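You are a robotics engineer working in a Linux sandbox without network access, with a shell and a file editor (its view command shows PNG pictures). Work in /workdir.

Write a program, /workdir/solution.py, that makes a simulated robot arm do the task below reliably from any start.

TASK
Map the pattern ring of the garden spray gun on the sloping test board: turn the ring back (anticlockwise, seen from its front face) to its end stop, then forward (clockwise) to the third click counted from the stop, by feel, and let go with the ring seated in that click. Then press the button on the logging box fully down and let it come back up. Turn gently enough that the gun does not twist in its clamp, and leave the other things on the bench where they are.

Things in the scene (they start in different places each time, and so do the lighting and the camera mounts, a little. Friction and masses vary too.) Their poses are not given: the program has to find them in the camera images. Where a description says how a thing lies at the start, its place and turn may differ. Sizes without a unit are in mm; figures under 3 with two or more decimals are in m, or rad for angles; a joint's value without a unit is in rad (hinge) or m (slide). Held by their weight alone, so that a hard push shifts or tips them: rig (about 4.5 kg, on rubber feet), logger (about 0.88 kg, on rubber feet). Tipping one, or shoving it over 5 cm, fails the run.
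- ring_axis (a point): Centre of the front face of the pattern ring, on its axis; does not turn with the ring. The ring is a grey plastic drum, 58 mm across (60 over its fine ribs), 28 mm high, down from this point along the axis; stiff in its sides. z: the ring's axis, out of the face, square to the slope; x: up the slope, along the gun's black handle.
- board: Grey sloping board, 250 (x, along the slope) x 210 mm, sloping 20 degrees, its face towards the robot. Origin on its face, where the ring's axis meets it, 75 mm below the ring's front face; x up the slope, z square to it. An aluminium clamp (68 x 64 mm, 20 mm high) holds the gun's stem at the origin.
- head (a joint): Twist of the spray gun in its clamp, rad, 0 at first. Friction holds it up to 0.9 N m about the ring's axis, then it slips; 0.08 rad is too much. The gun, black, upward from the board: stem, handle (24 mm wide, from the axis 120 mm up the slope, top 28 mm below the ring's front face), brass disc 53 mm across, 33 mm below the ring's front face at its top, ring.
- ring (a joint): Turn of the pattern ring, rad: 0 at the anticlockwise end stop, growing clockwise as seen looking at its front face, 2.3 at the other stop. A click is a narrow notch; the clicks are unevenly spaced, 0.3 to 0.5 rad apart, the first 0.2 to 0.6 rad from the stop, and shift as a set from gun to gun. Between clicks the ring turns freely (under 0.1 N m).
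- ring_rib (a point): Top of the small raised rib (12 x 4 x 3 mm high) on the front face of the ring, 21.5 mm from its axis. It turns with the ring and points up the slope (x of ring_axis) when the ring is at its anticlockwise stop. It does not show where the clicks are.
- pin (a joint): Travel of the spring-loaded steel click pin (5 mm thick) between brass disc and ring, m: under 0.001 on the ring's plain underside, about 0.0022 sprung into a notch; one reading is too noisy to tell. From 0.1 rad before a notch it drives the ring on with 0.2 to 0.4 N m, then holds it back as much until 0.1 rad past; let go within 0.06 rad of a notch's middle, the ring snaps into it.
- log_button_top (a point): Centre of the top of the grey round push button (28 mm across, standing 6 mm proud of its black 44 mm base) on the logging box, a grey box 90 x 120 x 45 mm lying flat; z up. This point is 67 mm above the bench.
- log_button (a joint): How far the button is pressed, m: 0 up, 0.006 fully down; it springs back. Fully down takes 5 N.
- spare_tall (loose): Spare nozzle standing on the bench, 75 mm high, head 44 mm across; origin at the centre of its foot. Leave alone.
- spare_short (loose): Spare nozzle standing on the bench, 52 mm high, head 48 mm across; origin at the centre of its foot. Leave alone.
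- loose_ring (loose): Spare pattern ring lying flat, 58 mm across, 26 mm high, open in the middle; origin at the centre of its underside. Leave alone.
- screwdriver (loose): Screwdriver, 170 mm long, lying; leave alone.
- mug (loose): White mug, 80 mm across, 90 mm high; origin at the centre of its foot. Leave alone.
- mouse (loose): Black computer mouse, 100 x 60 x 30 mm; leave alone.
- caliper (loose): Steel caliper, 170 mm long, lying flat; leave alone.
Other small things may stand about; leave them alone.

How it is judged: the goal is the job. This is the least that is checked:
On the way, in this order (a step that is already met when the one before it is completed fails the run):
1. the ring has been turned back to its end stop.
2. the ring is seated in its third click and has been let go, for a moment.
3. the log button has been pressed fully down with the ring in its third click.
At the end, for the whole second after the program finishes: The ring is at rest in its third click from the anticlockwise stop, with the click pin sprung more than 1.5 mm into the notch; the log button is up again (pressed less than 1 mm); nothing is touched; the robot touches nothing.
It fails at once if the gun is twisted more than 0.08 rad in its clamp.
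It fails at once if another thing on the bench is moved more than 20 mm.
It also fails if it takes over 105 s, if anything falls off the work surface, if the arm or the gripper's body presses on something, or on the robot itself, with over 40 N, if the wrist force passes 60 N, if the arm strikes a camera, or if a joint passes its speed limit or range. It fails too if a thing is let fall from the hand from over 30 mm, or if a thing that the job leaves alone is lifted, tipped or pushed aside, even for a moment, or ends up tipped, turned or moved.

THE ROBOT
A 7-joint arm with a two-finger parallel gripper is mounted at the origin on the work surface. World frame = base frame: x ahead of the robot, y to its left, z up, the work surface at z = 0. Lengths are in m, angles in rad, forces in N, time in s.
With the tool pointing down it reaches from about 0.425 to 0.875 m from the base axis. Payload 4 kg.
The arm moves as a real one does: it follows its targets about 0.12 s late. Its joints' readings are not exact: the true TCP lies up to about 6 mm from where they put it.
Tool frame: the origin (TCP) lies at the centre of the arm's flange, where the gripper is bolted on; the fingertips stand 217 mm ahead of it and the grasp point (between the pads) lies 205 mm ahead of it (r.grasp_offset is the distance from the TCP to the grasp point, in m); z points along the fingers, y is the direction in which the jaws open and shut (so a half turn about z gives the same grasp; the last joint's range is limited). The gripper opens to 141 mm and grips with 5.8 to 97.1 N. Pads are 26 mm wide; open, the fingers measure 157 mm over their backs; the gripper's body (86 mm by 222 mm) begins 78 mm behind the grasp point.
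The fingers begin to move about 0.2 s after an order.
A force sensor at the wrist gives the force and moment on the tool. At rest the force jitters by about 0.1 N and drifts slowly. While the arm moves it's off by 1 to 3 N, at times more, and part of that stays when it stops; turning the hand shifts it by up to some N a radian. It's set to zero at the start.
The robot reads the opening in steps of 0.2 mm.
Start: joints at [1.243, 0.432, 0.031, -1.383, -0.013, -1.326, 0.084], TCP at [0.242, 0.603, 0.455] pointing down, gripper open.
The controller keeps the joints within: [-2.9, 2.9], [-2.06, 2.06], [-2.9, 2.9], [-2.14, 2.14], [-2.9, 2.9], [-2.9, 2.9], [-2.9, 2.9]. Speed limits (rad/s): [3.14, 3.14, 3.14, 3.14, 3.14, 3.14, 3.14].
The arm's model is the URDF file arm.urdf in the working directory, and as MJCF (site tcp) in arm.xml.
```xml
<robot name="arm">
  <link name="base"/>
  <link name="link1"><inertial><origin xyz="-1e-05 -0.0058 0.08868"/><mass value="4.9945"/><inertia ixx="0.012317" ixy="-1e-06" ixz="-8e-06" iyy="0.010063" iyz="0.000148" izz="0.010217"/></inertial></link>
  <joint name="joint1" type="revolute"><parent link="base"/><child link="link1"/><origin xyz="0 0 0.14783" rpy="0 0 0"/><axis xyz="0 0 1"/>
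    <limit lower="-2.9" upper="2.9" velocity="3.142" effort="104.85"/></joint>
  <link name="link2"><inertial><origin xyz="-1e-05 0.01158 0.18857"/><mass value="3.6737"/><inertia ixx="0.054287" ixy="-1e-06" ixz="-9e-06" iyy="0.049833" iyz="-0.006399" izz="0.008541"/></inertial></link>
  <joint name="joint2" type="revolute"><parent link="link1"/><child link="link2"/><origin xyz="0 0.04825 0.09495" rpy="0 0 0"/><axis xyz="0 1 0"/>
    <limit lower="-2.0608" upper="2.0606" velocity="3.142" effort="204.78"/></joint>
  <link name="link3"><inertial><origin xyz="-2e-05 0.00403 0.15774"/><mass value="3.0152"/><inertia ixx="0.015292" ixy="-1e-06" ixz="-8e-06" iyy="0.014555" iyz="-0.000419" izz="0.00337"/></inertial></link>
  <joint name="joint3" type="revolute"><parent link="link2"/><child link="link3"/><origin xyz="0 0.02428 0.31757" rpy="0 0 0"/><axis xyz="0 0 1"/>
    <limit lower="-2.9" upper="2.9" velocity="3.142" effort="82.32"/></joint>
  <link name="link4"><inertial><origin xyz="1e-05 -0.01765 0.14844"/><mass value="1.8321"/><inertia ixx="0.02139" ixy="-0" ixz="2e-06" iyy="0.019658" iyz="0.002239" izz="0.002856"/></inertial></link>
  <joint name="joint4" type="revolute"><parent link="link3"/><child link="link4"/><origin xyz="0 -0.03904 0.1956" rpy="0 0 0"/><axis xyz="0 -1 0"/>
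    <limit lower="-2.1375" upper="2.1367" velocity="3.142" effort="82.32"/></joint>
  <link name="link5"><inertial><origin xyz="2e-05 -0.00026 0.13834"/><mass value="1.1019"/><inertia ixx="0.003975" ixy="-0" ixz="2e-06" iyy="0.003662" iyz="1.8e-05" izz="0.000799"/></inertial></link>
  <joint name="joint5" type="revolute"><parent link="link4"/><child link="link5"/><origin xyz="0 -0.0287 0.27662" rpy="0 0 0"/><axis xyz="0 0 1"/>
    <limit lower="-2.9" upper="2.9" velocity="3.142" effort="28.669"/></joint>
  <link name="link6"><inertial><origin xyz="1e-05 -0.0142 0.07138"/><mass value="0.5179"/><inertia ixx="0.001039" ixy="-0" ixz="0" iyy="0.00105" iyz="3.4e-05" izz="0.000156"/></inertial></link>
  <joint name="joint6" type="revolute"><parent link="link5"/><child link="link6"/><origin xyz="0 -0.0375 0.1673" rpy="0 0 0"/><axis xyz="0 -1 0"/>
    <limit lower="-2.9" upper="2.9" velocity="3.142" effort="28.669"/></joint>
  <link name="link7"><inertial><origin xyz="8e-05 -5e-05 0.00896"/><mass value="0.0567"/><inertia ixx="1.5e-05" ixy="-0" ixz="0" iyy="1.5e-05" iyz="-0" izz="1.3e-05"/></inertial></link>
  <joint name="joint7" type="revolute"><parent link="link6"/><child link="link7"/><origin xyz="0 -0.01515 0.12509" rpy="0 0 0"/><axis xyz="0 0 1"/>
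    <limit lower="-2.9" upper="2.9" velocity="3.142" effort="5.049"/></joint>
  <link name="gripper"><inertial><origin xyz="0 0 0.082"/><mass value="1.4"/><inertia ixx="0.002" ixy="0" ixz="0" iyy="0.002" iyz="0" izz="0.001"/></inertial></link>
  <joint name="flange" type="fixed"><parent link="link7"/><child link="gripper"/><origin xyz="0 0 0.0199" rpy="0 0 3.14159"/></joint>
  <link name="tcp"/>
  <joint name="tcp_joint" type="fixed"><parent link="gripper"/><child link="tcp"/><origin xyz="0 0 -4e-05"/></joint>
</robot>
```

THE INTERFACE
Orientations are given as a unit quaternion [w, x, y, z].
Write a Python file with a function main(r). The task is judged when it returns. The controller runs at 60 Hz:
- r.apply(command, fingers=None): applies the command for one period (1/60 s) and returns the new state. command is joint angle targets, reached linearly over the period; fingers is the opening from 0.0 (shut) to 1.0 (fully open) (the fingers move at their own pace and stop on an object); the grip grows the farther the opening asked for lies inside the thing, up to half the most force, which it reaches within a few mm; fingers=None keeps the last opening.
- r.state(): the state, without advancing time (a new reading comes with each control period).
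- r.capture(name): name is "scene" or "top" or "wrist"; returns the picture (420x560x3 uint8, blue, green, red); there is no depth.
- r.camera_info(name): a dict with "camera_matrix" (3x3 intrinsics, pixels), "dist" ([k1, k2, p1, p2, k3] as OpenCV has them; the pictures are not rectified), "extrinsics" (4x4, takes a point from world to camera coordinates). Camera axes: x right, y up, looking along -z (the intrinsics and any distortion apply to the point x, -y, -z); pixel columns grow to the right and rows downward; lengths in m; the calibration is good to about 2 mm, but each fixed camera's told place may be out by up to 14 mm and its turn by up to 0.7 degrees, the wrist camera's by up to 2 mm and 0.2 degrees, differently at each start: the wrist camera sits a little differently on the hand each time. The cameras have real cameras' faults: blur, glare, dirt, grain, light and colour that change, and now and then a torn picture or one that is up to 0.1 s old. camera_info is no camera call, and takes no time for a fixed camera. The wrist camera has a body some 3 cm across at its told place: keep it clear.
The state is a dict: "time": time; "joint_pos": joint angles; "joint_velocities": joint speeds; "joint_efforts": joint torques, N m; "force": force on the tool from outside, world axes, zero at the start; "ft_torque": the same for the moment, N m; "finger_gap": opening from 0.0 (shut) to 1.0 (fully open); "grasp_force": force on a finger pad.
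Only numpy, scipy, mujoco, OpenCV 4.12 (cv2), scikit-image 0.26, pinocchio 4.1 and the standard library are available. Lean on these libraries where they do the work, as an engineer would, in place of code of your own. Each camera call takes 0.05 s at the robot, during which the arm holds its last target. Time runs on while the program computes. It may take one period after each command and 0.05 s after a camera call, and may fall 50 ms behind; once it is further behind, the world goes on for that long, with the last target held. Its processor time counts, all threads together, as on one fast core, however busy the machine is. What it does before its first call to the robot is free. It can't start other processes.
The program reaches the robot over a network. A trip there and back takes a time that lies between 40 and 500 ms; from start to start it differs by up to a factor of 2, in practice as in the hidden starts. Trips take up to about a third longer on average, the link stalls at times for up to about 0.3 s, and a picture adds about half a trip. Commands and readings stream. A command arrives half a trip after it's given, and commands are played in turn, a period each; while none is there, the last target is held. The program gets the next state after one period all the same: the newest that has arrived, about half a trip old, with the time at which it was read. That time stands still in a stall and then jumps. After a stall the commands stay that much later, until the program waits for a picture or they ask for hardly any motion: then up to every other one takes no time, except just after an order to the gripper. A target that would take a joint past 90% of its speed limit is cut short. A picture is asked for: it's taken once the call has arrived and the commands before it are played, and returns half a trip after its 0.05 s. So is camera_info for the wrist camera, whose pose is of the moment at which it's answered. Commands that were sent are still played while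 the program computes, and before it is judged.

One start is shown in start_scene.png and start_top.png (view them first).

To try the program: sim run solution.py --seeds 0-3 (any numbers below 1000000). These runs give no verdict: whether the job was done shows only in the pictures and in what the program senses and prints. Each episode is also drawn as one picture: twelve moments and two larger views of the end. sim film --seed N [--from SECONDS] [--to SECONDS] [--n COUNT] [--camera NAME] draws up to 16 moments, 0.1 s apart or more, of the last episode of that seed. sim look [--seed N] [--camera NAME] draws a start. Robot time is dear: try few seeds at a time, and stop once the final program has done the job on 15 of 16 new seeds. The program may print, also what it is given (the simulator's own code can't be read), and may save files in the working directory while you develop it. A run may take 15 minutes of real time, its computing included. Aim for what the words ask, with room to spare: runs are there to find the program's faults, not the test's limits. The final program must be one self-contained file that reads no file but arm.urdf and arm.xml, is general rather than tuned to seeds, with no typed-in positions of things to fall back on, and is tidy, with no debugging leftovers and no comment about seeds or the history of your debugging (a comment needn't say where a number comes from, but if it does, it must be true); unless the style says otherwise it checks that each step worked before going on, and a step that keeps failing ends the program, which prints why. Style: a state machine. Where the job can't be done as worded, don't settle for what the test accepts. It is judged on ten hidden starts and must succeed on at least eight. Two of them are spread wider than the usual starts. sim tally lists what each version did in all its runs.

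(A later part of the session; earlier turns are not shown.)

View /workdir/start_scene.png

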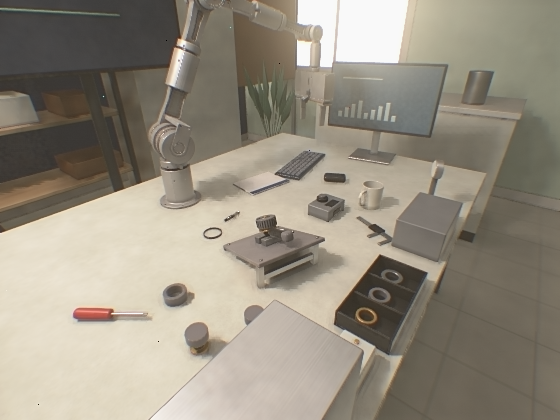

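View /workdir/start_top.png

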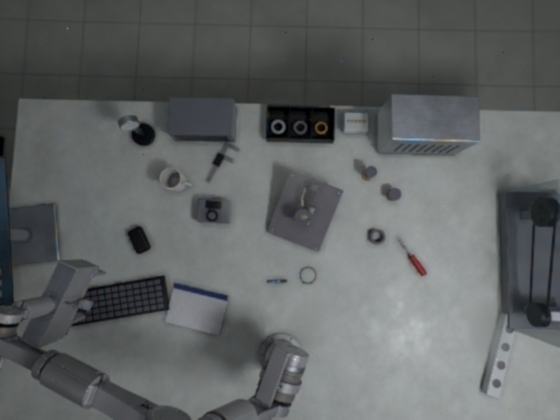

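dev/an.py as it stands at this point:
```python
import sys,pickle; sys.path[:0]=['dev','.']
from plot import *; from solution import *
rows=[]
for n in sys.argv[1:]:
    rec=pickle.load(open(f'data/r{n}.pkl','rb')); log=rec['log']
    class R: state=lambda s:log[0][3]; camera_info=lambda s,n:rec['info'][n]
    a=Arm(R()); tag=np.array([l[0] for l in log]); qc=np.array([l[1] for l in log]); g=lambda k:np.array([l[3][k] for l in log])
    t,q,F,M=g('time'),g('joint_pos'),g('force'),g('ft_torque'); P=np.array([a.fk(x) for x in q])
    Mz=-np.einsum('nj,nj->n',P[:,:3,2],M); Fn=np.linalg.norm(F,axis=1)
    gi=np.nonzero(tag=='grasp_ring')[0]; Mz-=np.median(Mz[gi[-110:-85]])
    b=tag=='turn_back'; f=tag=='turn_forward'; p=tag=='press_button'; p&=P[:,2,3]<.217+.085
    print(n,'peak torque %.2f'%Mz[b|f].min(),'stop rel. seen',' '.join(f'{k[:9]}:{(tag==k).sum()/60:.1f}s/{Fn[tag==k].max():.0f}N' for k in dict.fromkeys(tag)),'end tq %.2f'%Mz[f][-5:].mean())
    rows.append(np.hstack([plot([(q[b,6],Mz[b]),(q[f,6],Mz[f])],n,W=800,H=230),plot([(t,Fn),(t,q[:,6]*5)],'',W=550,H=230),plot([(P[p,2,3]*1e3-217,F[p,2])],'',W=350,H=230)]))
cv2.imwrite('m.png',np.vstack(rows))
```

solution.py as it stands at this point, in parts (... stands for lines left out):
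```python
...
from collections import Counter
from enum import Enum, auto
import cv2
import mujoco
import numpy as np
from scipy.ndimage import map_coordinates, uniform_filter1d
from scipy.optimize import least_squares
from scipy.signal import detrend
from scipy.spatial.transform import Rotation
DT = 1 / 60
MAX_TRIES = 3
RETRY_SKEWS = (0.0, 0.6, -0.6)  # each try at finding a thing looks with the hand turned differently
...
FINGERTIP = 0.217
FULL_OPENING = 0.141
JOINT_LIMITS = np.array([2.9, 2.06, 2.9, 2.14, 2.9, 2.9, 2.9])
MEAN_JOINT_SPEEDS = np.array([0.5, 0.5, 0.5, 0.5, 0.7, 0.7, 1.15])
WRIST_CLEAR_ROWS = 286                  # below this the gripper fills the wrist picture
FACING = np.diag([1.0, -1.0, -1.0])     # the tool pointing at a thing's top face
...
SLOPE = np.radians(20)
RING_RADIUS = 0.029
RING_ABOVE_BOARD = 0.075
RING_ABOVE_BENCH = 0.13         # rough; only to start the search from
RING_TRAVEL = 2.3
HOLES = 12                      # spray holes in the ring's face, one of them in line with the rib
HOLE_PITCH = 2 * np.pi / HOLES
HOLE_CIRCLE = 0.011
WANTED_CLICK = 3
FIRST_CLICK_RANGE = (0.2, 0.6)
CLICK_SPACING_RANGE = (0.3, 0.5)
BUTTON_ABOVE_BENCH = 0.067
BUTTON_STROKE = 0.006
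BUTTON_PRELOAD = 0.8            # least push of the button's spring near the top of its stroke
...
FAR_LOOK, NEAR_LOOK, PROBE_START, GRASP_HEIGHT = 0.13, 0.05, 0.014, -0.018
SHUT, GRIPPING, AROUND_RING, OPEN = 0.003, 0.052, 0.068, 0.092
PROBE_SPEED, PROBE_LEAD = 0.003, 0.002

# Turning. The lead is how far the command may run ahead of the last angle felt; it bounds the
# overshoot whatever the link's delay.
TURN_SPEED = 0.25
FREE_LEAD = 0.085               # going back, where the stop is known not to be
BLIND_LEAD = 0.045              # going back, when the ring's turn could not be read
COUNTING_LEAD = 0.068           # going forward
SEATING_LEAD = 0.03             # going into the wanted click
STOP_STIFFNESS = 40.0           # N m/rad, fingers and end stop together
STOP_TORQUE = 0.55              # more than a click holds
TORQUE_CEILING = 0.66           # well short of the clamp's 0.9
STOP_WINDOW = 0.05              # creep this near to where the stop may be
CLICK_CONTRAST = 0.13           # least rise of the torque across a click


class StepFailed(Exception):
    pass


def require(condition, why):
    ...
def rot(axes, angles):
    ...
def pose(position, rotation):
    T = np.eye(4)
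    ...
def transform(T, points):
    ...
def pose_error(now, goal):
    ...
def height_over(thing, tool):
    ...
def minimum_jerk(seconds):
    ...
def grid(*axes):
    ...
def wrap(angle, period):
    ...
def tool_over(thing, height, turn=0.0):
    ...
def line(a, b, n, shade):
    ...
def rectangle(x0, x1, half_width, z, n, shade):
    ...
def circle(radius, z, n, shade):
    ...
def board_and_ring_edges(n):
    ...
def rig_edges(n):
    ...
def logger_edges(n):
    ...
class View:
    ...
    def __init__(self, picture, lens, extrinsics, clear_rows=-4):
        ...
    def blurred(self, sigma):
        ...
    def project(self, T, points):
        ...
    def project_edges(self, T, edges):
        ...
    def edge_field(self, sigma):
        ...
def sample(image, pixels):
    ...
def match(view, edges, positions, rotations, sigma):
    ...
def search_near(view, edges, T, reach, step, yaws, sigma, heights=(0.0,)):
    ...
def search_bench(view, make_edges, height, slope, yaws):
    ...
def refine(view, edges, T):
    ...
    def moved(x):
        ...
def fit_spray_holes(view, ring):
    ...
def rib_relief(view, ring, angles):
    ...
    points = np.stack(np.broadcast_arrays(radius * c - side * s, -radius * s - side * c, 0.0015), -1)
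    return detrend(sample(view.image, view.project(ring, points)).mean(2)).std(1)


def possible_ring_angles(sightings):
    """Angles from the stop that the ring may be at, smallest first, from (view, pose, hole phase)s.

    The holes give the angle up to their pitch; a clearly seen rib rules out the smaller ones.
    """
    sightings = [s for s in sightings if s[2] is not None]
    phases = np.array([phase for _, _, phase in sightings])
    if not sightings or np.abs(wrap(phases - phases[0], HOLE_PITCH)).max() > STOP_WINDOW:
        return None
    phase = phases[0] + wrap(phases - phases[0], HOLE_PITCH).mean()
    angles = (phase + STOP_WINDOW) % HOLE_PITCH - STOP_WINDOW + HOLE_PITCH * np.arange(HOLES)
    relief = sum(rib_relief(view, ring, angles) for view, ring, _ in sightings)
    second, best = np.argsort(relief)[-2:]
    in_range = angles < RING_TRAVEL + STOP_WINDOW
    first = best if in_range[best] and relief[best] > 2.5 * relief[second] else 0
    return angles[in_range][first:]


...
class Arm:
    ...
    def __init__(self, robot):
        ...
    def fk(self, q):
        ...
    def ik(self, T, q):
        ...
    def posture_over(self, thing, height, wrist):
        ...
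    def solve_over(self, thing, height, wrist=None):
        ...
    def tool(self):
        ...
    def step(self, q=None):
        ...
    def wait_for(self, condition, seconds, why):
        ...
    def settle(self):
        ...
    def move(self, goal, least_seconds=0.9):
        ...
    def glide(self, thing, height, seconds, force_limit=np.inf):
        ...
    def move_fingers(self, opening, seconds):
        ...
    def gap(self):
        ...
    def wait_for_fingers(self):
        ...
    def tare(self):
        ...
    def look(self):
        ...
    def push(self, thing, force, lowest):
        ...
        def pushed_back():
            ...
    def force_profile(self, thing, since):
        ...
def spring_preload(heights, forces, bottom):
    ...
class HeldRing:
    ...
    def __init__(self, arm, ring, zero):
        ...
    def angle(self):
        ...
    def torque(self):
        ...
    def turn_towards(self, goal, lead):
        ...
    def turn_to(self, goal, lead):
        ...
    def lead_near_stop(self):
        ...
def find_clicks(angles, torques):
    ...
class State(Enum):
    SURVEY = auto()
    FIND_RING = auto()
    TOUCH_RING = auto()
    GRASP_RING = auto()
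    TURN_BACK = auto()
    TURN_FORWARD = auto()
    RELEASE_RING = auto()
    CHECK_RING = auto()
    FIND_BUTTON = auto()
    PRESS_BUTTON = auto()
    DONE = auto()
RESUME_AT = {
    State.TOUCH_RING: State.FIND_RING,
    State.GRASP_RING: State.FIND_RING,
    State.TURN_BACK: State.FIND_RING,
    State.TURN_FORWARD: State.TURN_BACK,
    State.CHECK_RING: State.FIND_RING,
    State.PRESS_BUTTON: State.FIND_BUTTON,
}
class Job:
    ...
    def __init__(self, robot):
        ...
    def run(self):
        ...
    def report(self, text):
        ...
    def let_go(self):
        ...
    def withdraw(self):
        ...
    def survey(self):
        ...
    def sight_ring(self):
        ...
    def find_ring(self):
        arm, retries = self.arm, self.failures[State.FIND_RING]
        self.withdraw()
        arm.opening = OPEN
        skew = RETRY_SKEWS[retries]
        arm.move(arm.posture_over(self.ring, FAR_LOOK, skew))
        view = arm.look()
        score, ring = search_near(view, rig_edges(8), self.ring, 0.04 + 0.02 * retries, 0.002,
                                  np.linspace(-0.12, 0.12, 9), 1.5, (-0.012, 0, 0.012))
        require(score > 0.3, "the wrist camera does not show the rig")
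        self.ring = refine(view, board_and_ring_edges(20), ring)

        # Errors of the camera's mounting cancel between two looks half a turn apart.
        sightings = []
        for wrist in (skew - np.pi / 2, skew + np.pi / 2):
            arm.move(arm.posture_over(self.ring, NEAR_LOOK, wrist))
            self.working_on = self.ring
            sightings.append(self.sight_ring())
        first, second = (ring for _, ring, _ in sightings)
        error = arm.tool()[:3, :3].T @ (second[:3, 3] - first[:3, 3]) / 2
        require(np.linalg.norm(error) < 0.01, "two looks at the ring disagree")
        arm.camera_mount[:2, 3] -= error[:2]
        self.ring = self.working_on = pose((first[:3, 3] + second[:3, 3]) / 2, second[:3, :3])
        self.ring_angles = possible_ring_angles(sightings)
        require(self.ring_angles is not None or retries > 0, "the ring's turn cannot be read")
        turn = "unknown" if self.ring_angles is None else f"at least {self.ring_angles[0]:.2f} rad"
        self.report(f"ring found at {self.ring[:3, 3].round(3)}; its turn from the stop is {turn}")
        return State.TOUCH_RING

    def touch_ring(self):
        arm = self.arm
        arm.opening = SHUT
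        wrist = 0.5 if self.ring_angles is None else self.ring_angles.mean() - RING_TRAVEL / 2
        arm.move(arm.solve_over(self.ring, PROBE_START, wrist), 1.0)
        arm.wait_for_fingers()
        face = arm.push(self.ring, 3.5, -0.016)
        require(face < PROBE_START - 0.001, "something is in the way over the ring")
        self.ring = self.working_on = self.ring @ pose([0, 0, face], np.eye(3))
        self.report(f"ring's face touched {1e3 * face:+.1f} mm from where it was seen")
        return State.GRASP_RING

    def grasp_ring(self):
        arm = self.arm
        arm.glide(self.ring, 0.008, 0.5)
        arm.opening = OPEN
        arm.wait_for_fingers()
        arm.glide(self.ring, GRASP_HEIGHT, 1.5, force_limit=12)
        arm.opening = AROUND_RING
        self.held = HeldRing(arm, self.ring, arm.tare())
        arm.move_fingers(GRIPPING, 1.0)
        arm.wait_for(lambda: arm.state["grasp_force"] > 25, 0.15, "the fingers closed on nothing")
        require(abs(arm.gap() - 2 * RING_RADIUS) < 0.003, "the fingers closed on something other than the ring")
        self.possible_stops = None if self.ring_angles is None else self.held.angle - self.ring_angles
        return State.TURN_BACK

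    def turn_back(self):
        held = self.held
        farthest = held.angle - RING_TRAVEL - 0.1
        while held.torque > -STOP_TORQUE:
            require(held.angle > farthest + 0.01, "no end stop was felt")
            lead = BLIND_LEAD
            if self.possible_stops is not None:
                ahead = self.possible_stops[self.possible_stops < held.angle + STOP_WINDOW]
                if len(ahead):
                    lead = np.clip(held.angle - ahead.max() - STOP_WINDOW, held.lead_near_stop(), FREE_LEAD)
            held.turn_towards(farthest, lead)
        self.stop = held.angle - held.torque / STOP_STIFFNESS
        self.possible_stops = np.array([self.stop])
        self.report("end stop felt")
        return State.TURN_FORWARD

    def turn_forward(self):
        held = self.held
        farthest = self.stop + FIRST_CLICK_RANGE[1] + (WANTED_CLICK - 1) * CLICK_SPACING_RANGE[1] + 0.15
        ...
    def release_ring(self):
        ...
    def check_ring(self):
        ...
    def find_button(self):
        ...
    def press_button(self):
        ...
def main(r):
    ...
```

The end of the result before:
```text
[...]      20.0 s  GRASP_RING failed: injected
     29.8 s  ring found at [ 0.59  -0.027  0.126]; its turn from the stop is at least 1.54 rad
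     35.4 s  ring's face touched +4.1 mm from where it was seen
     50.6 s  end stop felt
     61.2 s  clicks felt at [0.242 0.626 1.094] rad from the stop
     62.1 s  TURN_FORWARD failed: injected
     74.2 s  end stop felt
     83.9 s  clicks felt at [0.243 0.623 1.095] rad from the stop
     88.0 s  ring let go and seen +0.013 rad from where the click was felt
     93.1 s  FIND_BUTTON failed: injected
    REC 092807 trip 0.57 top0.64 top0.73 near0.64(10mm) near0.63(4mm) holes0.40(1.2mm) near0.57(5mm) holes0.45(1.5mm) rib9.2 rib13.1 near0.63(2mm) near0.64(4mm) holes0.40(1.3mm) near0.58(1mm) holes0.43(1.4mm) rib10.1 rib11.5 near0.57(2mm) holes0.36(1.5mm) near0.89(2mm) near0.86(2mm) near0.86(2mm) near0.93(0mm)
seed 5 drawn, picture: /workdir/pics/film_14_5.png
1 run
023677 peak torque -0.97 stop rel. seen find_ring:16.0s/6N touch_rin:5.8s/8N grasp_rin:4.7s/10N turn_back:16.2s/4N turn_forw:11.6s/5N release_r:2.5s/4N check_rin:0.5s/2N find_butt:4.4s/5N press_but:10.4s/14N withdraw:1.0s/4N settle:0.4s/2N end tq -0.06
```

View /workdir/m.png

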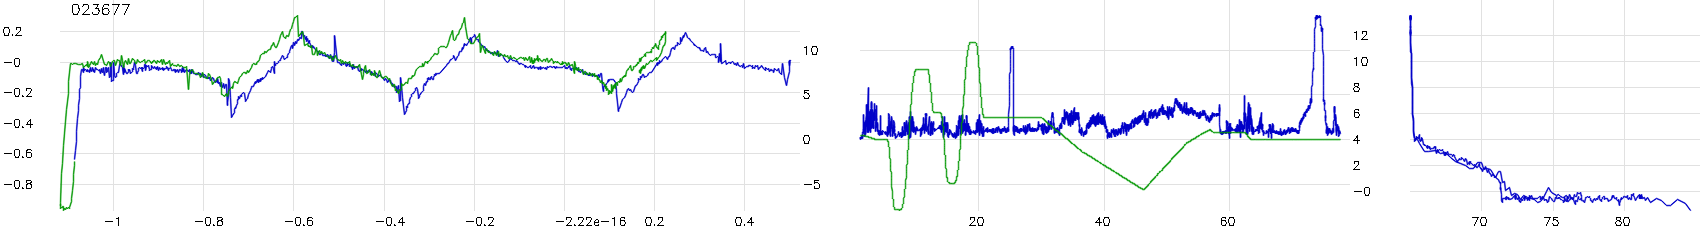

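```bash
cd /workdir; python3 - <<'E'
s=open('solution.py').read()
def rep(a,b):
    global s
    assert a in s,a
    s=s.replace(a,b)
rep("BLIND_LEAD = 0.045              # going back, when the ring's turn could not be read\n","")
rep("CLICK_CONTRAST =","CLICK_PULL = 0.08               # a ring that pulls ahead this hard is entering a click\nCLICK_CONTRAST =")
rep('''        require(self.ring_angles is not None or retries > 0, "the ring's turn cannot be read")
''','')
a=s.index('    def turn_back(self)'); b=s.index('        self.stop = held.angle')
s=s[:a]+'''    def turn_back(self):
        """Turn briskly where sight or feel rules out the stop, and creep everywhere else."""
        held = self.held
        farthest = held.angle - RING_TRAVEL - 0.1
        felt_clear = held.angle
        while held.torque > -STOP_TORQUE:
            require(held.angle > farthest + 0.01, "no end stop was felt")
            if np.mean(held.torques[-8:]) > CLICK_PULL:
                felt_clear = held.angle - FIRST_CLICK_RANGE[0]
            ahead = self.possible_stops[self.possible_stops < held.angle + STOP_WINDOW]
            seen_clear = ahead.max() + STOP_WINDOW if len(ahead) else held.angle
            clear = held.angle - min(felt_clear, seen_clear)
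            held.turn_towards(farthest, np.clip(clear, held.lead_near_stop(), FREE_LEAD))
'''+s[b:]
rep("None if self.ring_angles is None else self.held.angle - self.ring_angles","self.held.angle - self.ring_angles")
rep("        return None\n    phase =","        return np.array([])\n    phase =")
rep('''rules out the smaller ones.
''','''rules out the smaller ones.
    Empty if the holes cannot be read.
''')
rep('''"unknown" if self.ring_angles is None else f"at least {self.ring_angles[0]:.2f} rad"''','''f"at least {self.ring_angles[0]:.2f} rad" if len(self.ring_angles) else "unknown"''')
rep("0.5 if self.ring_angles is None else self.ring_angles.mean() - RING_TRAVEL / 2","self.ring_angles.mean() - RING_TRAVEL / 2 if len(self.ring_angles) else 0.5")
open('solution.py','w').write(s)
E
cat solution.py > dev/f1.py; echo 'fit_spray_holes=lambda v,r:(r,None)' >> dev/f1.py; cat dev/tail.py >> dev/f1.py
sim run dev/f1.py --seeds 3 | tee o.txt;  python3 dev/an.py $(grep -o 'REC [0-9]*' o.txt | cut -c5-); sed -n '/^class HeldRing/,$p' solution.py
```

```text
seed 3: ran (88.27 s, 0.92 s of it while the program computed)
  peaks (forces smoothed over 0.04 s; joint_speed as a share of its limit): {'wrist_N': 17.01, 'joint_speed': 0.69}
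  printed:
     10.7 s  ring found at [ 0.563 -0.145  0.126]; its turn from the stop is unknown
     16.3 s  ring's face touched +4.7 mm from where it was seen
     52.9 s  end stop felt
     64.6 s  clicks felt at [0.516 0.89  1.366] rad from the stop
     68.7 s  ring let go; its spray holes do not show, so feel alone vouches for it
     85.3 s  button pressed through its whole stroke, and felt to come back up
    REC 116600 trip 0.44 top0.82 top0.83 near0.67(17mm) near0.63(5mm) noholes near0.59(1mm) noholes near0.57(1mm) noholes near0.89(13mm) near0.88(0mm) spring1.8 spring2.0
seed 3 drawn, picture: /workdir/pics/film_15_3.png
1 run
116600 peak torque -0.60 stop rel. seen find_ring:8.3s/6N touch_rin:5.7s/8N grasp_rin:4.9s/17N turn_back:31.6s/8N turn_forw:12.5s/17N release_r:2.3s/8N check_rin:0.6s/2N find_butt:5.4s/3N press_but:10.4s/15N withdraw:1.0s/3N settle:0.5s/1N end tq -0.03
class HeldRing:
    """Turns the gripped ring with joint 7, giving way to sideways loads. Angles are joint 7's."""

    def __init__(self, arm, ring, zero):
        self.arm, self.ring = arm, ring.copy()
        self.zero_force, self.zero_moment = zero
        self.torques = [0.0]

    @property
    def angle(self):
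        return self.arm.state["joint_pos"][6]

    @property
    def torque(self):
        """Clockwise torque of the hand on the ring."""
        return np.median(self.torques[-3:])

    def turn_towards(self, goal, lead):
        """One control period towards the goal, crawling once the command is a lead ahead."""
        arm = self.arm
        command = arm.q[6]
        direction = np.sign(goal - command)
        room = lead - direction * (command - self.angle)
        crawl = 0.003 * DT
        command += direction * min(np.clip(0.25 * room, crawl, TURN_SPEED * DT), abs(goal - command))

        force = arm.state["force"] - self.zero_force
        load = np.linalg.norm(force)
        require(load < 35, "the hand loads the ring too much")
        if load > 6:
            self.ring[:3, 3] += force * (1 - 6 / load) * 2e-4 * DT
        arm.step(arm.solve_over(self.ring, GRASP_HEIGHT, command))
        self.torques.append((arm.state["ft_torque"] - self.zero_moment) @ self.ring[:3, 2])
        require(arm.state["grasp_force"] > 10, "the grip on the ring was lost")

    def turn_to(self, goal, lead):
        while abs(self.arm.q[6] - goal) > 1e-6:
            self.turn_towards(goal, lead)

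    def lead_near_stop(self):
        """The lead with which meeting the stop now would keep the torque under its ceiling."""
        return max(TORQUE_CEILING + min(self.torque, 0), 0) / STOP_STIFFNESS + 0.002


def find_clicks(angles, torques):
    """Middles of the clicks met in a clockwise sweep; the last need be only just past its middle.

    A click draws the ring on and then holds it back, so the torque rises across its middle.
    """
    step = 0.002
    at = np.arange(angles[0], angles[-1], step)
    if len(at) * step < 0.18:
        return []
    torque = np.interp(at, np.maximum.accumulate(angles), torques)
    half = int(0.08 / step)
    rise = np.correlate(torque, np.r_[-np.ones(half), 0, np.ones(half)] / half)
    smooth = uniform_filter1d(torque, 11, mode="nearest")
    friction = np.median(torque)
    clicks, armed = [], True
    for i, value in enumerate(rise):
        if value < 0:
            armed = True
        elif armed and value > CLICK_CONTRAST:
            armed = False
            end = min(i + 2 * half + 1, len(at))
            trough = i + smooth[i:end].argmin()
            flank = smooth[trough:trough + int(0.12 / step)]
            clicks.append(at[trough] + step * np.sum(flank < friction))
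    return clicks


# ---------------------------------------------------------------- the job

class State(Enum):
    SURVEY = auto()
    FIND_RING = auto()
    TOUCH_RING = auto()
    GRASP_RING = auto()
    TURN_BACK = auto()
    TURN_FORWARD = auto()
    RELEASE_RING = auto()
    CHECK_RING = auto()
    FIND_BUTTON = auto()
    PRESS_BUTTON = auto()
    DONE = auto()


RESUME_AT = {
    State.TOUCH_RING: State.FIND_RING,
    State.GRASP_RING: State.FIND_RING,
    State.TURN_BACK: State.FIND_RING,
    State.TURN_FORWARD: State.TURN_BACK,
    State.CHECK_RING: State.FIND_RING,
    State.PRESS_BUTTON: State.FIND_BUTTON,
}


class Job:
    """One method for each state: it returns the next state or raises StepFailed."""

    def __init__(self, robot):
        self.robot = robot
        self.arm = Arm(robot)
        self.failures = Counter()
        self.ring = self.button = None  # poses
        self.working_on = None          # pose of the thing that the hand is close over
        self.ring_angles = None         # angles from the stop that the ring may be at
        self.held = None
        self.possible_stops = self.stop = self.click = None  # angles of joint 7

    def run(self):
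        state = State.SURVEY
        while state is not State.DONE:
            try:
                state = getattr(self, state.name.lower())()
            except StepFailed as why:
                self.failures[state] += 1
                self.report(f"{state.name} failed: {why}")
                if self.failures[state] >= MAX_TRIES:
                    self.report(f"giving up after {MAX_TRIES} tries of {state.name}")
                    break
                state = RESUME_AT.get(state, state)
        try:
            self.withdraw()
            self.arm.settle()
        except StepFailed as why:
            self.report(f"could not withdraw: {why}")

    def report(self, text):
        print(f"{self.arm.state['time']:5.1f} s  {text}")

    def let_go(self):
        self.arm.move_fingers(AROUND_RING, 0.7)
        self.arm.opening = OPEN
        self.arm.wait_for_fingers()
        self.held = None

    def withdraw(self):
        """Let go, and rise along the axis of whatever the hand is over."""
        if self.held:
            self.let_go()
        if self.working_on is not None:
            self.arm.glide(self.working_on, FAR_LOOK, 1.0)
            self.working_on = None

    def survey(self):
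        camera = self.robot.camera_info("top")
        rigs, loggers = [], []
        for _ in range(3):
            view = View(self.robot.capture("top"), camera, camera["extrinsics"])
            rigs.append(search_bench(view, rig_edges, RING_ABOVE_BENCH, SLOPE, np.radians(np.arange(-60, 61, 6))))
            loggers.append(search_bench(view, logger_edges, BUTTON_ABOVE_BENCH, 0, np.radians(np.arange(0, 360, 15))))
            rig_score, self.ring = max(rigs, key=lambda found: found[0])
            logger_score, self.button = max(loggers, key=lambda found: found[0])
            if rig_score > 0.55 and logger_score > 0.6:
                break
        require(rig_score > 0.38, "the top camera does not show the rig")
        require(logger_score > 0.48, "the top camera does not show the logger")
        return State.FIND_RING

    def sight_ring(self):
        """A close look at the ring: the view, the ring's pose and the turn of its spray holes."""
        view = self.arm.look()
        score, ring = search_near(view, rig_edges(8), self.ring, 0.014, 0.001, (-0.015, 0, 0.015), 1.2)
        require(score > 0.25, "the wrist camera does not show the ring")
        return view, *fit_spray_holes(view, refine(view, board_and_ring_edges(20), ring))

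    def find_ring(self):
        arm, retries = self.arm, self.failures[State.FIND_RING]
        self.withdraw()
        arm.opening = OPEN
        skew = RETRY_SKEWS[retries]
        arm.move(arm.posture_over(self.ring, FAR_LOOK, skew))
        view = arm.look()
        score, ring = search_near(view, rig_edges(8), self.ring, 0.04 + 0.02 * retries, 0.002,
                                  np.linspace(-0.12, 0.12, 9), 1.5, (-0.012, 0, 0.012))
        require(score > 0.3, "the wrist camera does not show the rig")
        self.ring = refine(view, board_and_ring_edges(20), ring)

        # Errors of the camera's mounting cancel between two looks half a turn apart.
        sightings = []
        for wrist in (skew - np.pi / 2, skew + np.pi / 2):
            arm.move(arm.posture_over(self.ring, NEAR_LOOK, wrist))
            self.working_on = self.ring
            sightings.append(self.sight_ring())
        first, second = (ring for _, ring, _ in sightings)
        error = arm.tool()[:3, :3].T @ (second[:3, 3] - first[:3, 3]) / 2
        require(np.linalg.norm(error) < 0.01, "two looks at the ring disagree")
        arm.camera_mount[:2, 3] -= error[:2]
        self.ring = self.working_on = pose((first[:3, 3] + second[:3, 3]) / 2, second[:3, :3])
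        self.ring_angles = possible_ring_angles(sightings)
        turn = f"at least {self.ring_angles[0]:.2f} rad" if len(self.ring_angles) else "unknown"
        self.report(f"ring found at {self.ring[:3, 3].round(3)}; its turn from the stop is {turn}")
        return State.TOUCH_RING

    def touch_ring(self):
        arm = self.arm
        arm.opening = SHUT
        wrist = self.ring_angles.mean() - RING_TRAVEL / 2 if len(self.ring_angles) else 0.5
        arm.move(arm.solve_over(self.ring, PROBE_START, wrist), 1.0)
        arm.wait_for_fingers()
        face = arm.push(self.ring, 3.5, -0.016)
        require(face < PROBE_START - 0.001, "something is in the way over the ring")
        self.ring = self.working_on = self.ring @ pose([0, 0, face], np.eye(3))
        self.report(f"ring's face touched {1e3 * face:+.1f} mm from where it was seen")
        return State.GRASP_RING

    def grasp_ring(self):
        arm = self.arm
        arm.glide(self.ring, 0.008, 0.5)
        arm.opening = OPEN
        arm.wait_for_fingers()
        arm.glide(self.ring, GRASP_HEIGHT, 1.5, force_limit=12)
        arm.opening = AROUND_RING
        self.held = HeldRing(arm, self.ring, arm.tare())
        arm.move_fingers(GRIPPING, 1.0)
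        arm.wait_for(lambda: arm.state["grasp_force"] > 25, 0.15, "the fingers closed on nothing")
        require(abs(arm.gap() - 2 * RING_RADIUS) < 0.003, "the fingers closed on something other than the ring")
        self.possible_stops = self.held.angle - self.ring_angles
        return State.TURN_BACK

    def turn_back(self):
        """Turn briskly where sight or feel rules out the stop, and creep everywhere else."""
        held = self.held
        farthest = held.angle - RING_TRAVEL - 0.1
        felt_clear = held.angle
        while held.torque > -STOP_TORQUE:
            require(held.angle > farthest + 0.01, "no end stop was felt")
            if np.mean(held.torques[-8:]) > CLICK_PULL:
                felt_clear = held.angle - FIRST_CLICK_RANGE[0]
            ahead = self.possible_stops[self.possible_stops < held.angle + STOP_WINDOW]
            seen_clear = ahead.max() + STOP_WINDOW if len(ahead) else held.angle
            clear = held.angle - min(felt_clear, seen_clear)
            held.turn_towards(farthest, np.clip(clear, held.lead_near_stop(), FREE_LEAD))
        self.stop = held.angle - held.torque / STOP_STIFFNESS
        self.possible_stops = np.array([self.stop])
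        self.report("end stop felt")
        return State.TURN_FORWARD

    def turn_forward(self):
        held = self.held
        farthest = self.stop + FIRST_CLICK_RANGE[1] + (WANTED_CLICK - 1) * CLICK_SPACING_RANGE[1] + 0.15
        angles, torques, clicks = [], [], []
        while len(clicks) < WANTED_CLICK:
            require(held.angle < farthest - 0.01, f"only {len(clicks)} clicks were felt")
            nearly_there = len(clicks) == WANTED_CLICK - 1 and held.angle > clicks[-1] + 0.18
            held.turn_towards(farthest, SEATING_LEAD if nearly_there else COUNTING_LEAD)
            require(held.torque < STOP_TORQUE + 0.1, "the ring is stuck")
            if held.angle > self.stop + 0.015:
                angles.append(held.angle - self.stop)
                torques.append(held.torques[-1])
                clicks = [self.stop + click for click in find_clicks(angles, torques)]
        gaps = np.diff([self.stop, *clicks])
        self.report(f"clicks felt at {np.cumsum(gaps).round(3)} rad from the stop")
        low, high = np.array([FIRST_CLICK_RANGE] + [CLICK_SPACING_RANGE] * (WANTED_CLICK - 1)).T
        require(np.all((gaps > low - 0.06) & (gaps < high + 0.06)), "the clicks are not spaced as they should be")
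        self.click = clicks[-1]
        held.turn_to(self.click, FREE_LEAD)
        self.arm.settle()
        return State.RELEASE_RING

    def release_ring(self):
        self.let_go()
        self.arm.glide(self.ring, NEAR_LOOK, 1.0)
        return State.CHECK_RING

    def check_ring(self):
        """See, where the spray holes show, that the ring has stayed in its click."""
        felt = self.click - self.stop
        for _ in range(2):
            phase = self.sight_ring()[2]
            if phase is None:
                self.report("ring let go; its spray holes do not show, so feel alone vouches for it")
                return State.FIND_BUTTON
            miss = wrap(phase - felt, HOLE_PITCH)
            if abs(miss) < 0.07:
                self.report(f"ring let go and seen {miss:+.3f} rad from where the click was felt")
                return State.FIND_BUTTON
        raise StepFailed(f"the ring lies {miss:+.2f} rad from its click")

    def find_button(self):
        arm, retries = self.arm, self.failures[State.FIND_BUTTON]
        self.withdraw()
        arm.opening = OPEN
        for height, reach in ((FAR_LOOK, 0.04 + 0.02 * retries), (NEAR_LOOK, 0.012)):
            arm.move(arm.posture_over(self.button, height, RETRY_SKEWS[retries]))
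            self.working_on = self.button
            view = arm.look()
            score, button = search_near(view, logger_edges(8), self.button, reach, 0.002,
                                        np.linspace(-0.16, 0.16, 9), 1.5)
            require(score > 0.45, "the wrist camera does not show the logger")
            self.button[:2] = refine(view, logger_edges(12), button)[:2]
        return State.PRESS_BUTTON

    def press_button(self):
        arm = self.arm
        arm.opening = SHUT
        arm.move(arm.solve_over(self.button, PROBE_START))
        arm.wait_for_fingers()
        started = arm.state["time"]
        bottom = arm.push(self.button, 8.5, -0.022)
        require(spring_preload(*arm.force_profile(self.button, started), bottom) > BUTTON_PRELOAD,
                "the button did not go down by its whole stroke")
        started = arm.state["time"]
        arm.glide(self.button, bottom + 2 * BUTTON_STROKE, 2.5)
        arm.settle()
        require(spring_preload(*arm.force_profile(self.button, started), bottom) > BUTTON_PRELOAD,
                "the button did not follow the fingers back up")
        self.report("button pressed through its whole stroke, and felt to come back up")
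        return State.DONE


def main(r):
    cv2.setNumThreads(1)
    Job(r).run()
```

```bash
cd /workdir; python3 - <<'E'
s=open('solution.py').read()
a='''        self.report(f"clicks felt at {np.cumsum(gaps).round(3)} rad from the stop")
'''
assert a in s
s=s.replace(a,'''        self.report(f"clicks felt at {np.cumsum(gaps).round(3)} rad from the stop; "
                    f"most torque used {np.abs(held.torques).max():.2f} N m")
''')
open('solution.py','w').write(s)
E
sim run solution.py --seeds 2000-2007
```

```text
seed 2000: ran (64.46 s, 0.81 s of it while the program computed)
  peaks (forces smoothed over 0.04 s; joint_speed as a share of its limit): {'wrist_N': 13.46, 'joint_speed': 0.69}
  printed:
     10.1 s  ring found at [ 0.594 -0.105  0.127]; its turn from the stop is at least 1.82 rad
     15.9 s  ring's face touched +2.7 mm from where it was seen
     31.2 s  end stop felt
     43.0 s  clicks felt at [0.527 0.911 1.383] rad from the stop; most torque used 0.57 N m
     46.7 s  ring let go and seen -0.003 rad from where the click was felt
     61.6 s  button pressed through its whole stroke, and felt to come back up
seed 2001: ran (73.36 s, 0.85 s of it while the program computed)
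  peaks (forces smoothed over 0.04 s; joint_speed as a share of its limit): {'wrist_N': 17.13, 'joint_speed': 0.68}
  printed:
     11.5 s  ring found at [ 0.61  -0.07   0.125]; its turn from the stop is at least 1.65 rad
     17.1 s  ring's face touched +5.1 mm from where it was seen
     37.0 s  end stop felt
     50.4 s  clicks felt at [0.361 0.739 1.213] rad from the stop; most torque used 0.63 N m
     54.5 s  ring let go and seen +0.009 rad from where the click was felt
     70.3 s  button pressed through its whole stroke, and felt to come back up
seed 2002: ran (72.62 s, 0.85 s of it while the program computed)
  peaks (forces smoothed over 0.04 s; joint_speed as a share of its limit): {'wrist_N': 16.35, 'joint_speed': 0.7}
  printed:
      9.1 s  ring found at [ 0.55  -0.042  0.125]; its turn from the stop is at least 2.09 rad
     14.3 s  ring's face touched +4.9 mm from where it was seen
     35.2 s  end stop felt
     50.9 s  clicks felt at [0.439 0.817 1.287] rad from the stop; most torque used 0.58 N m
     54.7 s  ring let go and seen +0.011 rad from where the click was felt
     69.7 s  button pressed through its whole stroke, and felt to come back up
seed 2003: ran (62.88 s, 0.85 s of it while the program computed)
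  peaks (forces smoothed over 0.04 s; joint_speed as a share of its limit): {'wrist_N': 14.51, 'joint_speed': 0.68}
  printed:
     10.0 s  ring found at [ 0.556 -0.01   0.123]; its turn from the stop is at least 1.62 rad
     14.5 s  ring's face touched +7.1 mm from where it was seen
     30.4 s  end stop felt
     40.1 s  clicks felt at [0.33  0.708 1.176] rad from the stop; most torque used 0.72 N m
     44.3 s  ring let go and seen +0.002 rad from where the click was felt
     59.9 s  button pressed through its whole stroke, and felt to come back up
seed 2004: ran (60.93 s, 2.08 s of it while the program computed)
  peaks (forces smoothed over 0.04 s; joint_speed as a share of its limit): {'wrist_N': 16.03, 'joint_speed': 0.68}
  printed:
     10.9 s  ring found at [ 0.514 -0.136  0.127]; its turn from the stop is at least 1.69 rad
     17.1 s  ring's face touched +2.1 mm from where it was seen
     30.2 s  end stop felt
     39.6 s  clicks felt at [0.407 0.791 1.261] rad from the stop; most torque used 0.61 N m
     43.4 s  ring let go and seen +0.004 rad from where the click was felt
     58.1 s  button pressed through its whole stroke, and felt to come back up
seed 2005: ran (71.29 s, 0.85 s of it while the program computed)
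  peaks (forces smoothed over 0.04 s; joint_speed as a share of its limit): {'wrist_N': 14.95, 'joint_speed': 0.69}
  printed:
     10.7 s  ring found at [ 0.594 -0.075  0.126]; its turn from the stop is at least 1.55 rad
     16.6 s  ring's face touched +3.6 mm from where it was seen
     33.1 s  end stop felt
     48.3 s  clicks felt at [0.438 0.818 1.288] rad from the stop; most torque used 0.69 N m
     52.3 s  ring let go and seen +0.013 rad from where the click was felt
     68.2 s  button pressed through its whole stroke, and felt to come back up
seed 2006: ran (77.22 s, 0.92 s of it while the program computed)
  peaks (forces smoothed over 0.04 s; joint_speed as a share of its limit): {'wrist_N': 15.48, 'joint_speed': 0.7}
  printed:
     10.6 s  ring found at [ 0.603 -0.028  0.128]; its turn from the stop is at least 0.07 rad
     17.4 s  ring's face touched +1.7 mm from where it was seen
     40.6 s  end stop felt
     53.9 s  clicks felt at [0.286 0.662 1.136] rad from the stop; most torque used 0.59 N m
     58.3 s  ring let go and seen +0.007 rad from where the click was felt
     74.2 s  button pressed through its whole stroke, and felt to come back up
seed 2007: ran (75.34 s, 0.9 s of it while the program computed)
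  peaks (forces smoothed over 0.04 s; joint_speed as a share of its limit): {'wrist_N': 19.38, 'joint_speed': 0.69}
  printed:
     10.5 s  ring found at [ 0.567 -0.116  0.126]; its turn from the stop is at least 1.99 rad
     16.5 s  ring's face touched +3.7 mm from where it was seen
     39.9 s  end stop felt
     51.8 s  clicks felt at [0.48  0.858 1.326] rad from the stop; most torque used 0.59 N m
     56.1 s  ring let go and seen +0.008 rad from where the click was felt
     72.3 s  button pressed through its whole stroke, and felt to come back up
seed 2000 drawn, picture: /workdir/pics/film_23_2000.png
seed 2001 drawn, picture: /workdir/pics/film_23_2001.png
seed 2002 drawn, picture: /workdir/pics/film_23_2002.png
seed 2003 drawn, picture: /workdir/pics/film_23_2003.png
seed 2004 drawn, picture: /workdir/pics/film_23_2004.png
seed 2005 drawn, picture: /workdir/pics/film_23_2005.png
seed 2006 drawn, picture: /workdir/pics/film_23_2006.png
seed 2007 drawn, picture: /workdir/pics/film_23_2007.png
8 run
```

```bash
cd /workdir; sim tally; md5sum solution.py; sim run solution.py --seeds 2008-2015
```

View /workdir/pics/film_23_2006.png

```text
version 1, dev/info.py: 1 runs, on seeds 0; peak wrist force 0 N, highest fall 0 mm, largest shift of a thing to be left alone 0 mm
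version 2, dev/explore.py: 1 runs, on seeds 0; peak wrist force 5 N, highest fall 0 mm, largest shift of a thing to be left alone 0 mm
version 3, dev/exp1.py: 1 runs, on seeds 0; peak wrist force 12 N, highest fall 0 mm, largest shift of a thing to be left alone 0 mm
version 4, dev/rec.py: 3 runs, on seeds 0-2; peak wrist force 27 N, highest fall 0 mm, largest shift of a thing to be left alone 0 mm
version 5, dev/rec.py: 6 runs, on seeds 3-8; peak wrist force 17 N, highest fall 0 mm, largest shift of a thing to be left alone 0 mm
version 6, dev/f1.py: 1 runs, on seeds 9; peak wrist force 14 N, highest fall 0 mm, largest shift of a thing to be left alone 0 mm
version 7, dev/f2.py: 1 runs, on seeds 5; peak wrist force 15 N, highest fall 0 mm, largest shift of a thing to be left alone 0 mm
version 8, dev/f1.py: 1 runs, on seeds 3; peak wrist force 17 N, highest fall 0 mm, largest shift of a thing to be left alone 0 mm
version 9, solution.py as it stands: 8 runs, on seeds 2000-2007; peak wrist force 19 N, highest fall 0 mm, largest shift of a thing to be left alone 0 mm
13b90694ba05fdb28e0ca9dccfc4f1d9  solution.py
seed 2008: ran (63.92 s, 0.89 s of it while the program computed)
  peaks (forces smoothed over 0.04 s; joint_speed as a share of its limit): {'wrist_N': 17.52, 'joint_speed': 0.7}
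  printed:
      9.4 s  ring found at [ 0.556 -0.097  0.127]; its turn from the stop is at least 1.65 rad
     15.6 s  ring's face touched +2.5 mm from where it was seen
     32.3 s  end stop felt
     42.5 s  clicks felt at [0.366 0.746 1.22 ] rad from the stop; most torque used 0.62 N m
     46.3 s  ring let go and seen +0.001 rad from where the click was felt
     61.1 s  button pressed through its whole stroke, and felt to come back up
seed 2009: ran (67.58 s, 0.82 s of it while the program computed)
  peaks (forces smoothed over 0.04 s; joint_speed as a share of its limit): {'wrist_N': 22.94, 'joint_speed': 0.79}
  printed:
     10.9 s  ring found at [ 0.497 -0.099  0.124]; its turn from the stop is at least 2.03 rad
     16.1 s  ring's face touched +5.4 mm from where it was seen
     34.0 s  end stop felt
     44.6 s  clicks felt at [0.509 0.889 1.357] rad from the stop; most torque used 0.57 N m
     48.5 s  ring let go and seen +0.013 rad from where the click was felt
     64.7 s  button pressed through its whole stroke, and felt to come back up
seed 2010: ran (68.44 s, 2.24 s of it while the program computed)
  peaks (forces smoothed over 0.04 s; joint_speed as a share of its limit): {'wrist_N': 13.08, 'joint_speed': 0.7}
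  printed:
     11.4 s  ring found at [ 0.585 -0.082  0.128]; its turn from the stop is at least 1.74 rad
     17.6 s  ring's face touched +2.0 mm from where it was seen
     33.4 s  end stop felt
     47.0 s  clicks felt at [0.463 0.839 1.311] rad from the stop; most torque used 0.57 N m
     51.0 s  ring let go and seen +0.006 rad from where the click was felt
     65.6 s  button pressed through its whole stroke, and felt to come back up
seed 2011: ran (66.57 s, 0.82 s of it while the program computed)
  peaks (forces smoothed over 0.04 s; joint_speed as a share of its limit): {'wrist_N': 13.1, 'joint_speed': 0.7}
  printed:
     10.7 s  ring found at [ 0.615 -0.097  0.127]; its turn from the stop is at least 1.57 rad
     16.5 s  ring's face touched +3.7 mm from where it was seen
     32.5 s  end stop felt
     44.5 s  clicks felt at [0.411 0.789 1.263] rad from the stop; most torque used 0.83 N m
     48.5 s  ring let go and seen +0.011 rad from where the click was felt
     63.5 s  button pressed through its whole stroke, and felt to come back up
seed 2012: ran (64.23 s, 0.85 s of it while the program computed)
  peaks (forces smoothed over 0.04 s; joint_speed as a share of its limit): {'wrist_N': 17.07, 'joint_speed': 0.69}
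  printed:
      9.7 s  ring found at [ 0.512 -0.067  0.126]; its turn from the stop is at least 1.62 rad
     15.5 s  ring's face touched +3.3 mm from where it was seen
     30.8 s  end stop felt
     42.1 s  clicks felt at [0.341 0.721 1.191] rad from the stop; most torque used 0.63 N m
     46.3 s  ring let go and seen -0.005 rad from where the click was felt
     61.2 s  button pressed through its whole stroke, and felt to come back up
seed 2013: ran (66.92 s, 0.81 s of it while the program computed)
  peaks (forces smoothed over 0.04 s; joint_speed as a share of its limit): {'wrist_N': 15.15, 'joint_speed': 0.68}
  printed:
     10.2 s  ring found at [ 0.607 -0.076  0.127]; its turn from the stop is at least 2.15 rad
     16.1 s  ring's face touched +2.9 mm from where it was seen
     34.0 s  end stop felt
     45.0 s  clicks felt at [0.499 0.879 1.351] rad from the stop; most torque used 0.57 N m
     48.7 s  ring let go and seen +0.001 rad from where the click was felt
     64.0 s  button pressed through its whole stroke, and felt to come back up
seed 2014: ran (59.85 s, 0.79 s of it while the program computed)
  peaks (forces smoothed over 0.04 s; joint_speed as a share of its limit): {'wrist_N': 12.04, 'joint_speed': 0.69}
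  printed:
      9.6 s  ring found at [ 0.588 -0.065  0.123]; its turn from the stop is at least 1.94 rad
     14.2 s  ring's face touched +6.7 mm from where it was seen
     28.1 s  end stop felt
     38.4 s  clicks felt at [0.275 0.655 1.121] rad from the stop; most torque used 0.72 N m
     42.2 s  ring let go and seen +0.005 rad from where the click was felt
     57.0 s  button pressed through its whole stroke, and felt to come back up
seed 2015: ran (65.19 s, 0.97 s of it while the program computed)
  peaks (forces smoothed over 0.04 s; joint_speed as a share of its limit): {'wrist_N': 12.57, 'joint_speed': 0.68}
  printed:
     11.1 s  ring found at [ 0.603 -0.116  0.127]; its turn from the stop is at least 1.74 rad
     17.0 s  ring's face touched +3.0 mm from where it was seen
     33.0 s  end stop felt
     43.2 s  clicks felt at [0.258 0.634 1.106] rad from the stop; most torque used 0.61 N m
     46.9 s  ring let go and seen +0.020 rad from where the click was felt
     62.4 s  button pressed through its whole stroke, and felt to come back up
seed 2008 drawn, picture: /workdir/pics/film_31_2008.png
seed 2009 drawn, picture: /workdir/pics/film_31_2009.png
seed 2010 drawn, picture: /workdir/pics/film_31_2010.png
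seed 2011 drawn, picture: /workdir/pics/film_31_2011.png
seed 2012 drawn, picture: /workdir/pics/film_31_2012.png
seed 2013 drawn, picture: /workdir/pics/film_31_2013.png
seed 2014 drawn, picture: /workdir/pics/film_31_2014.png
seed 2015 drawn, picture: /workdir/pics/film_31_2015.png
8 run
```

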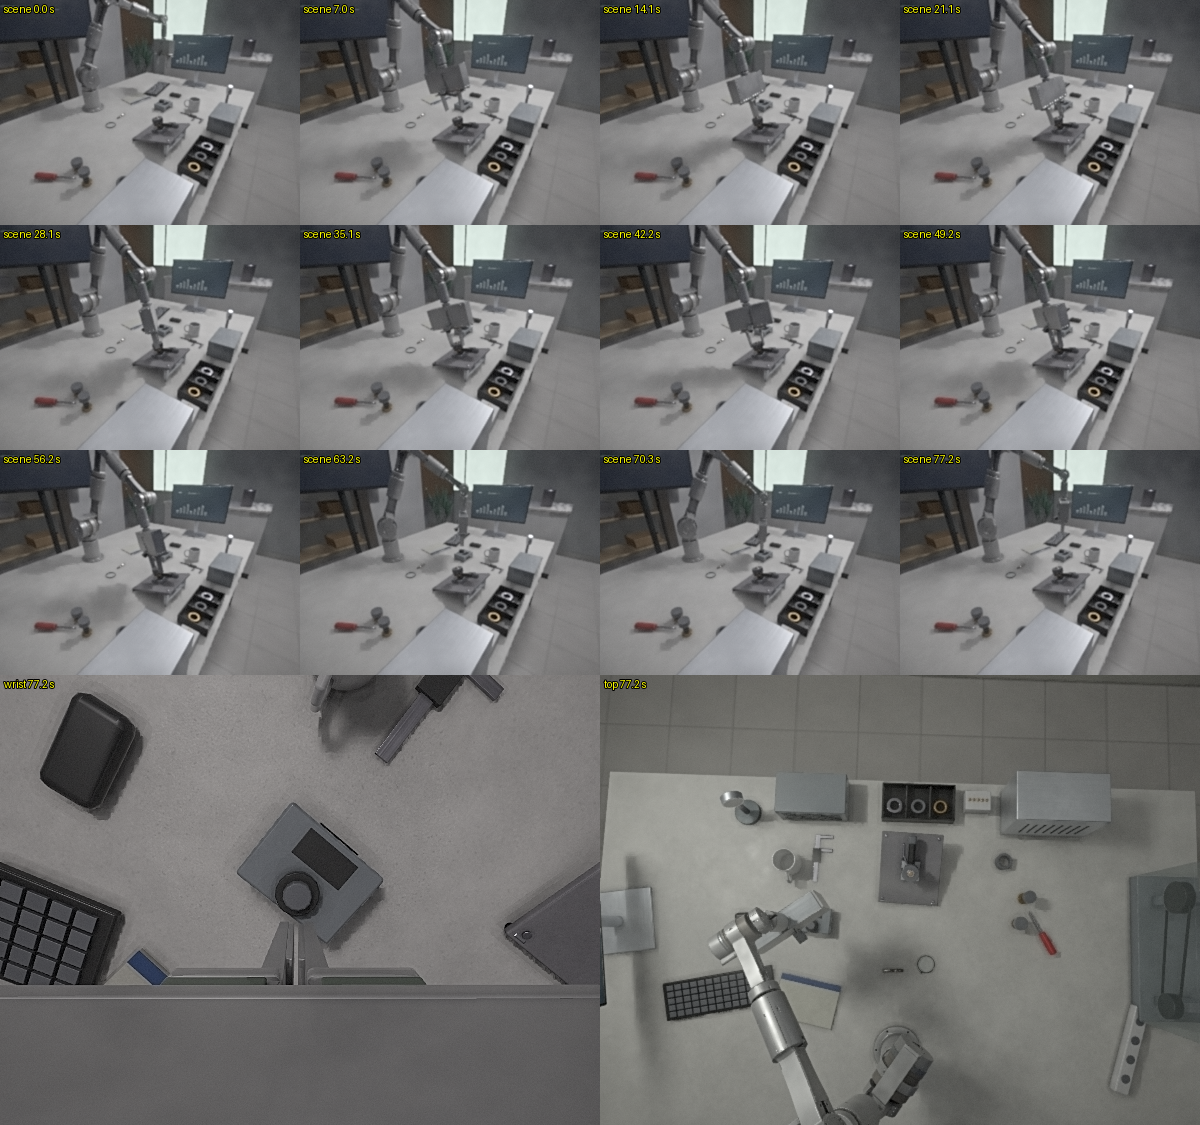

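```bash
cd /workdir; sim tally | tail -1; grep -n -i -E "seed|debug|pickle|open\(" solution.py; wc -l solution.py
```

```text
version 9, solution.py as it stands: 16 runs, on seeds 2000-2015; peak wrist force 23 N, highest fall 0 mm, largest shift of a thing to be left alone 0 mm
776 solution.py
```

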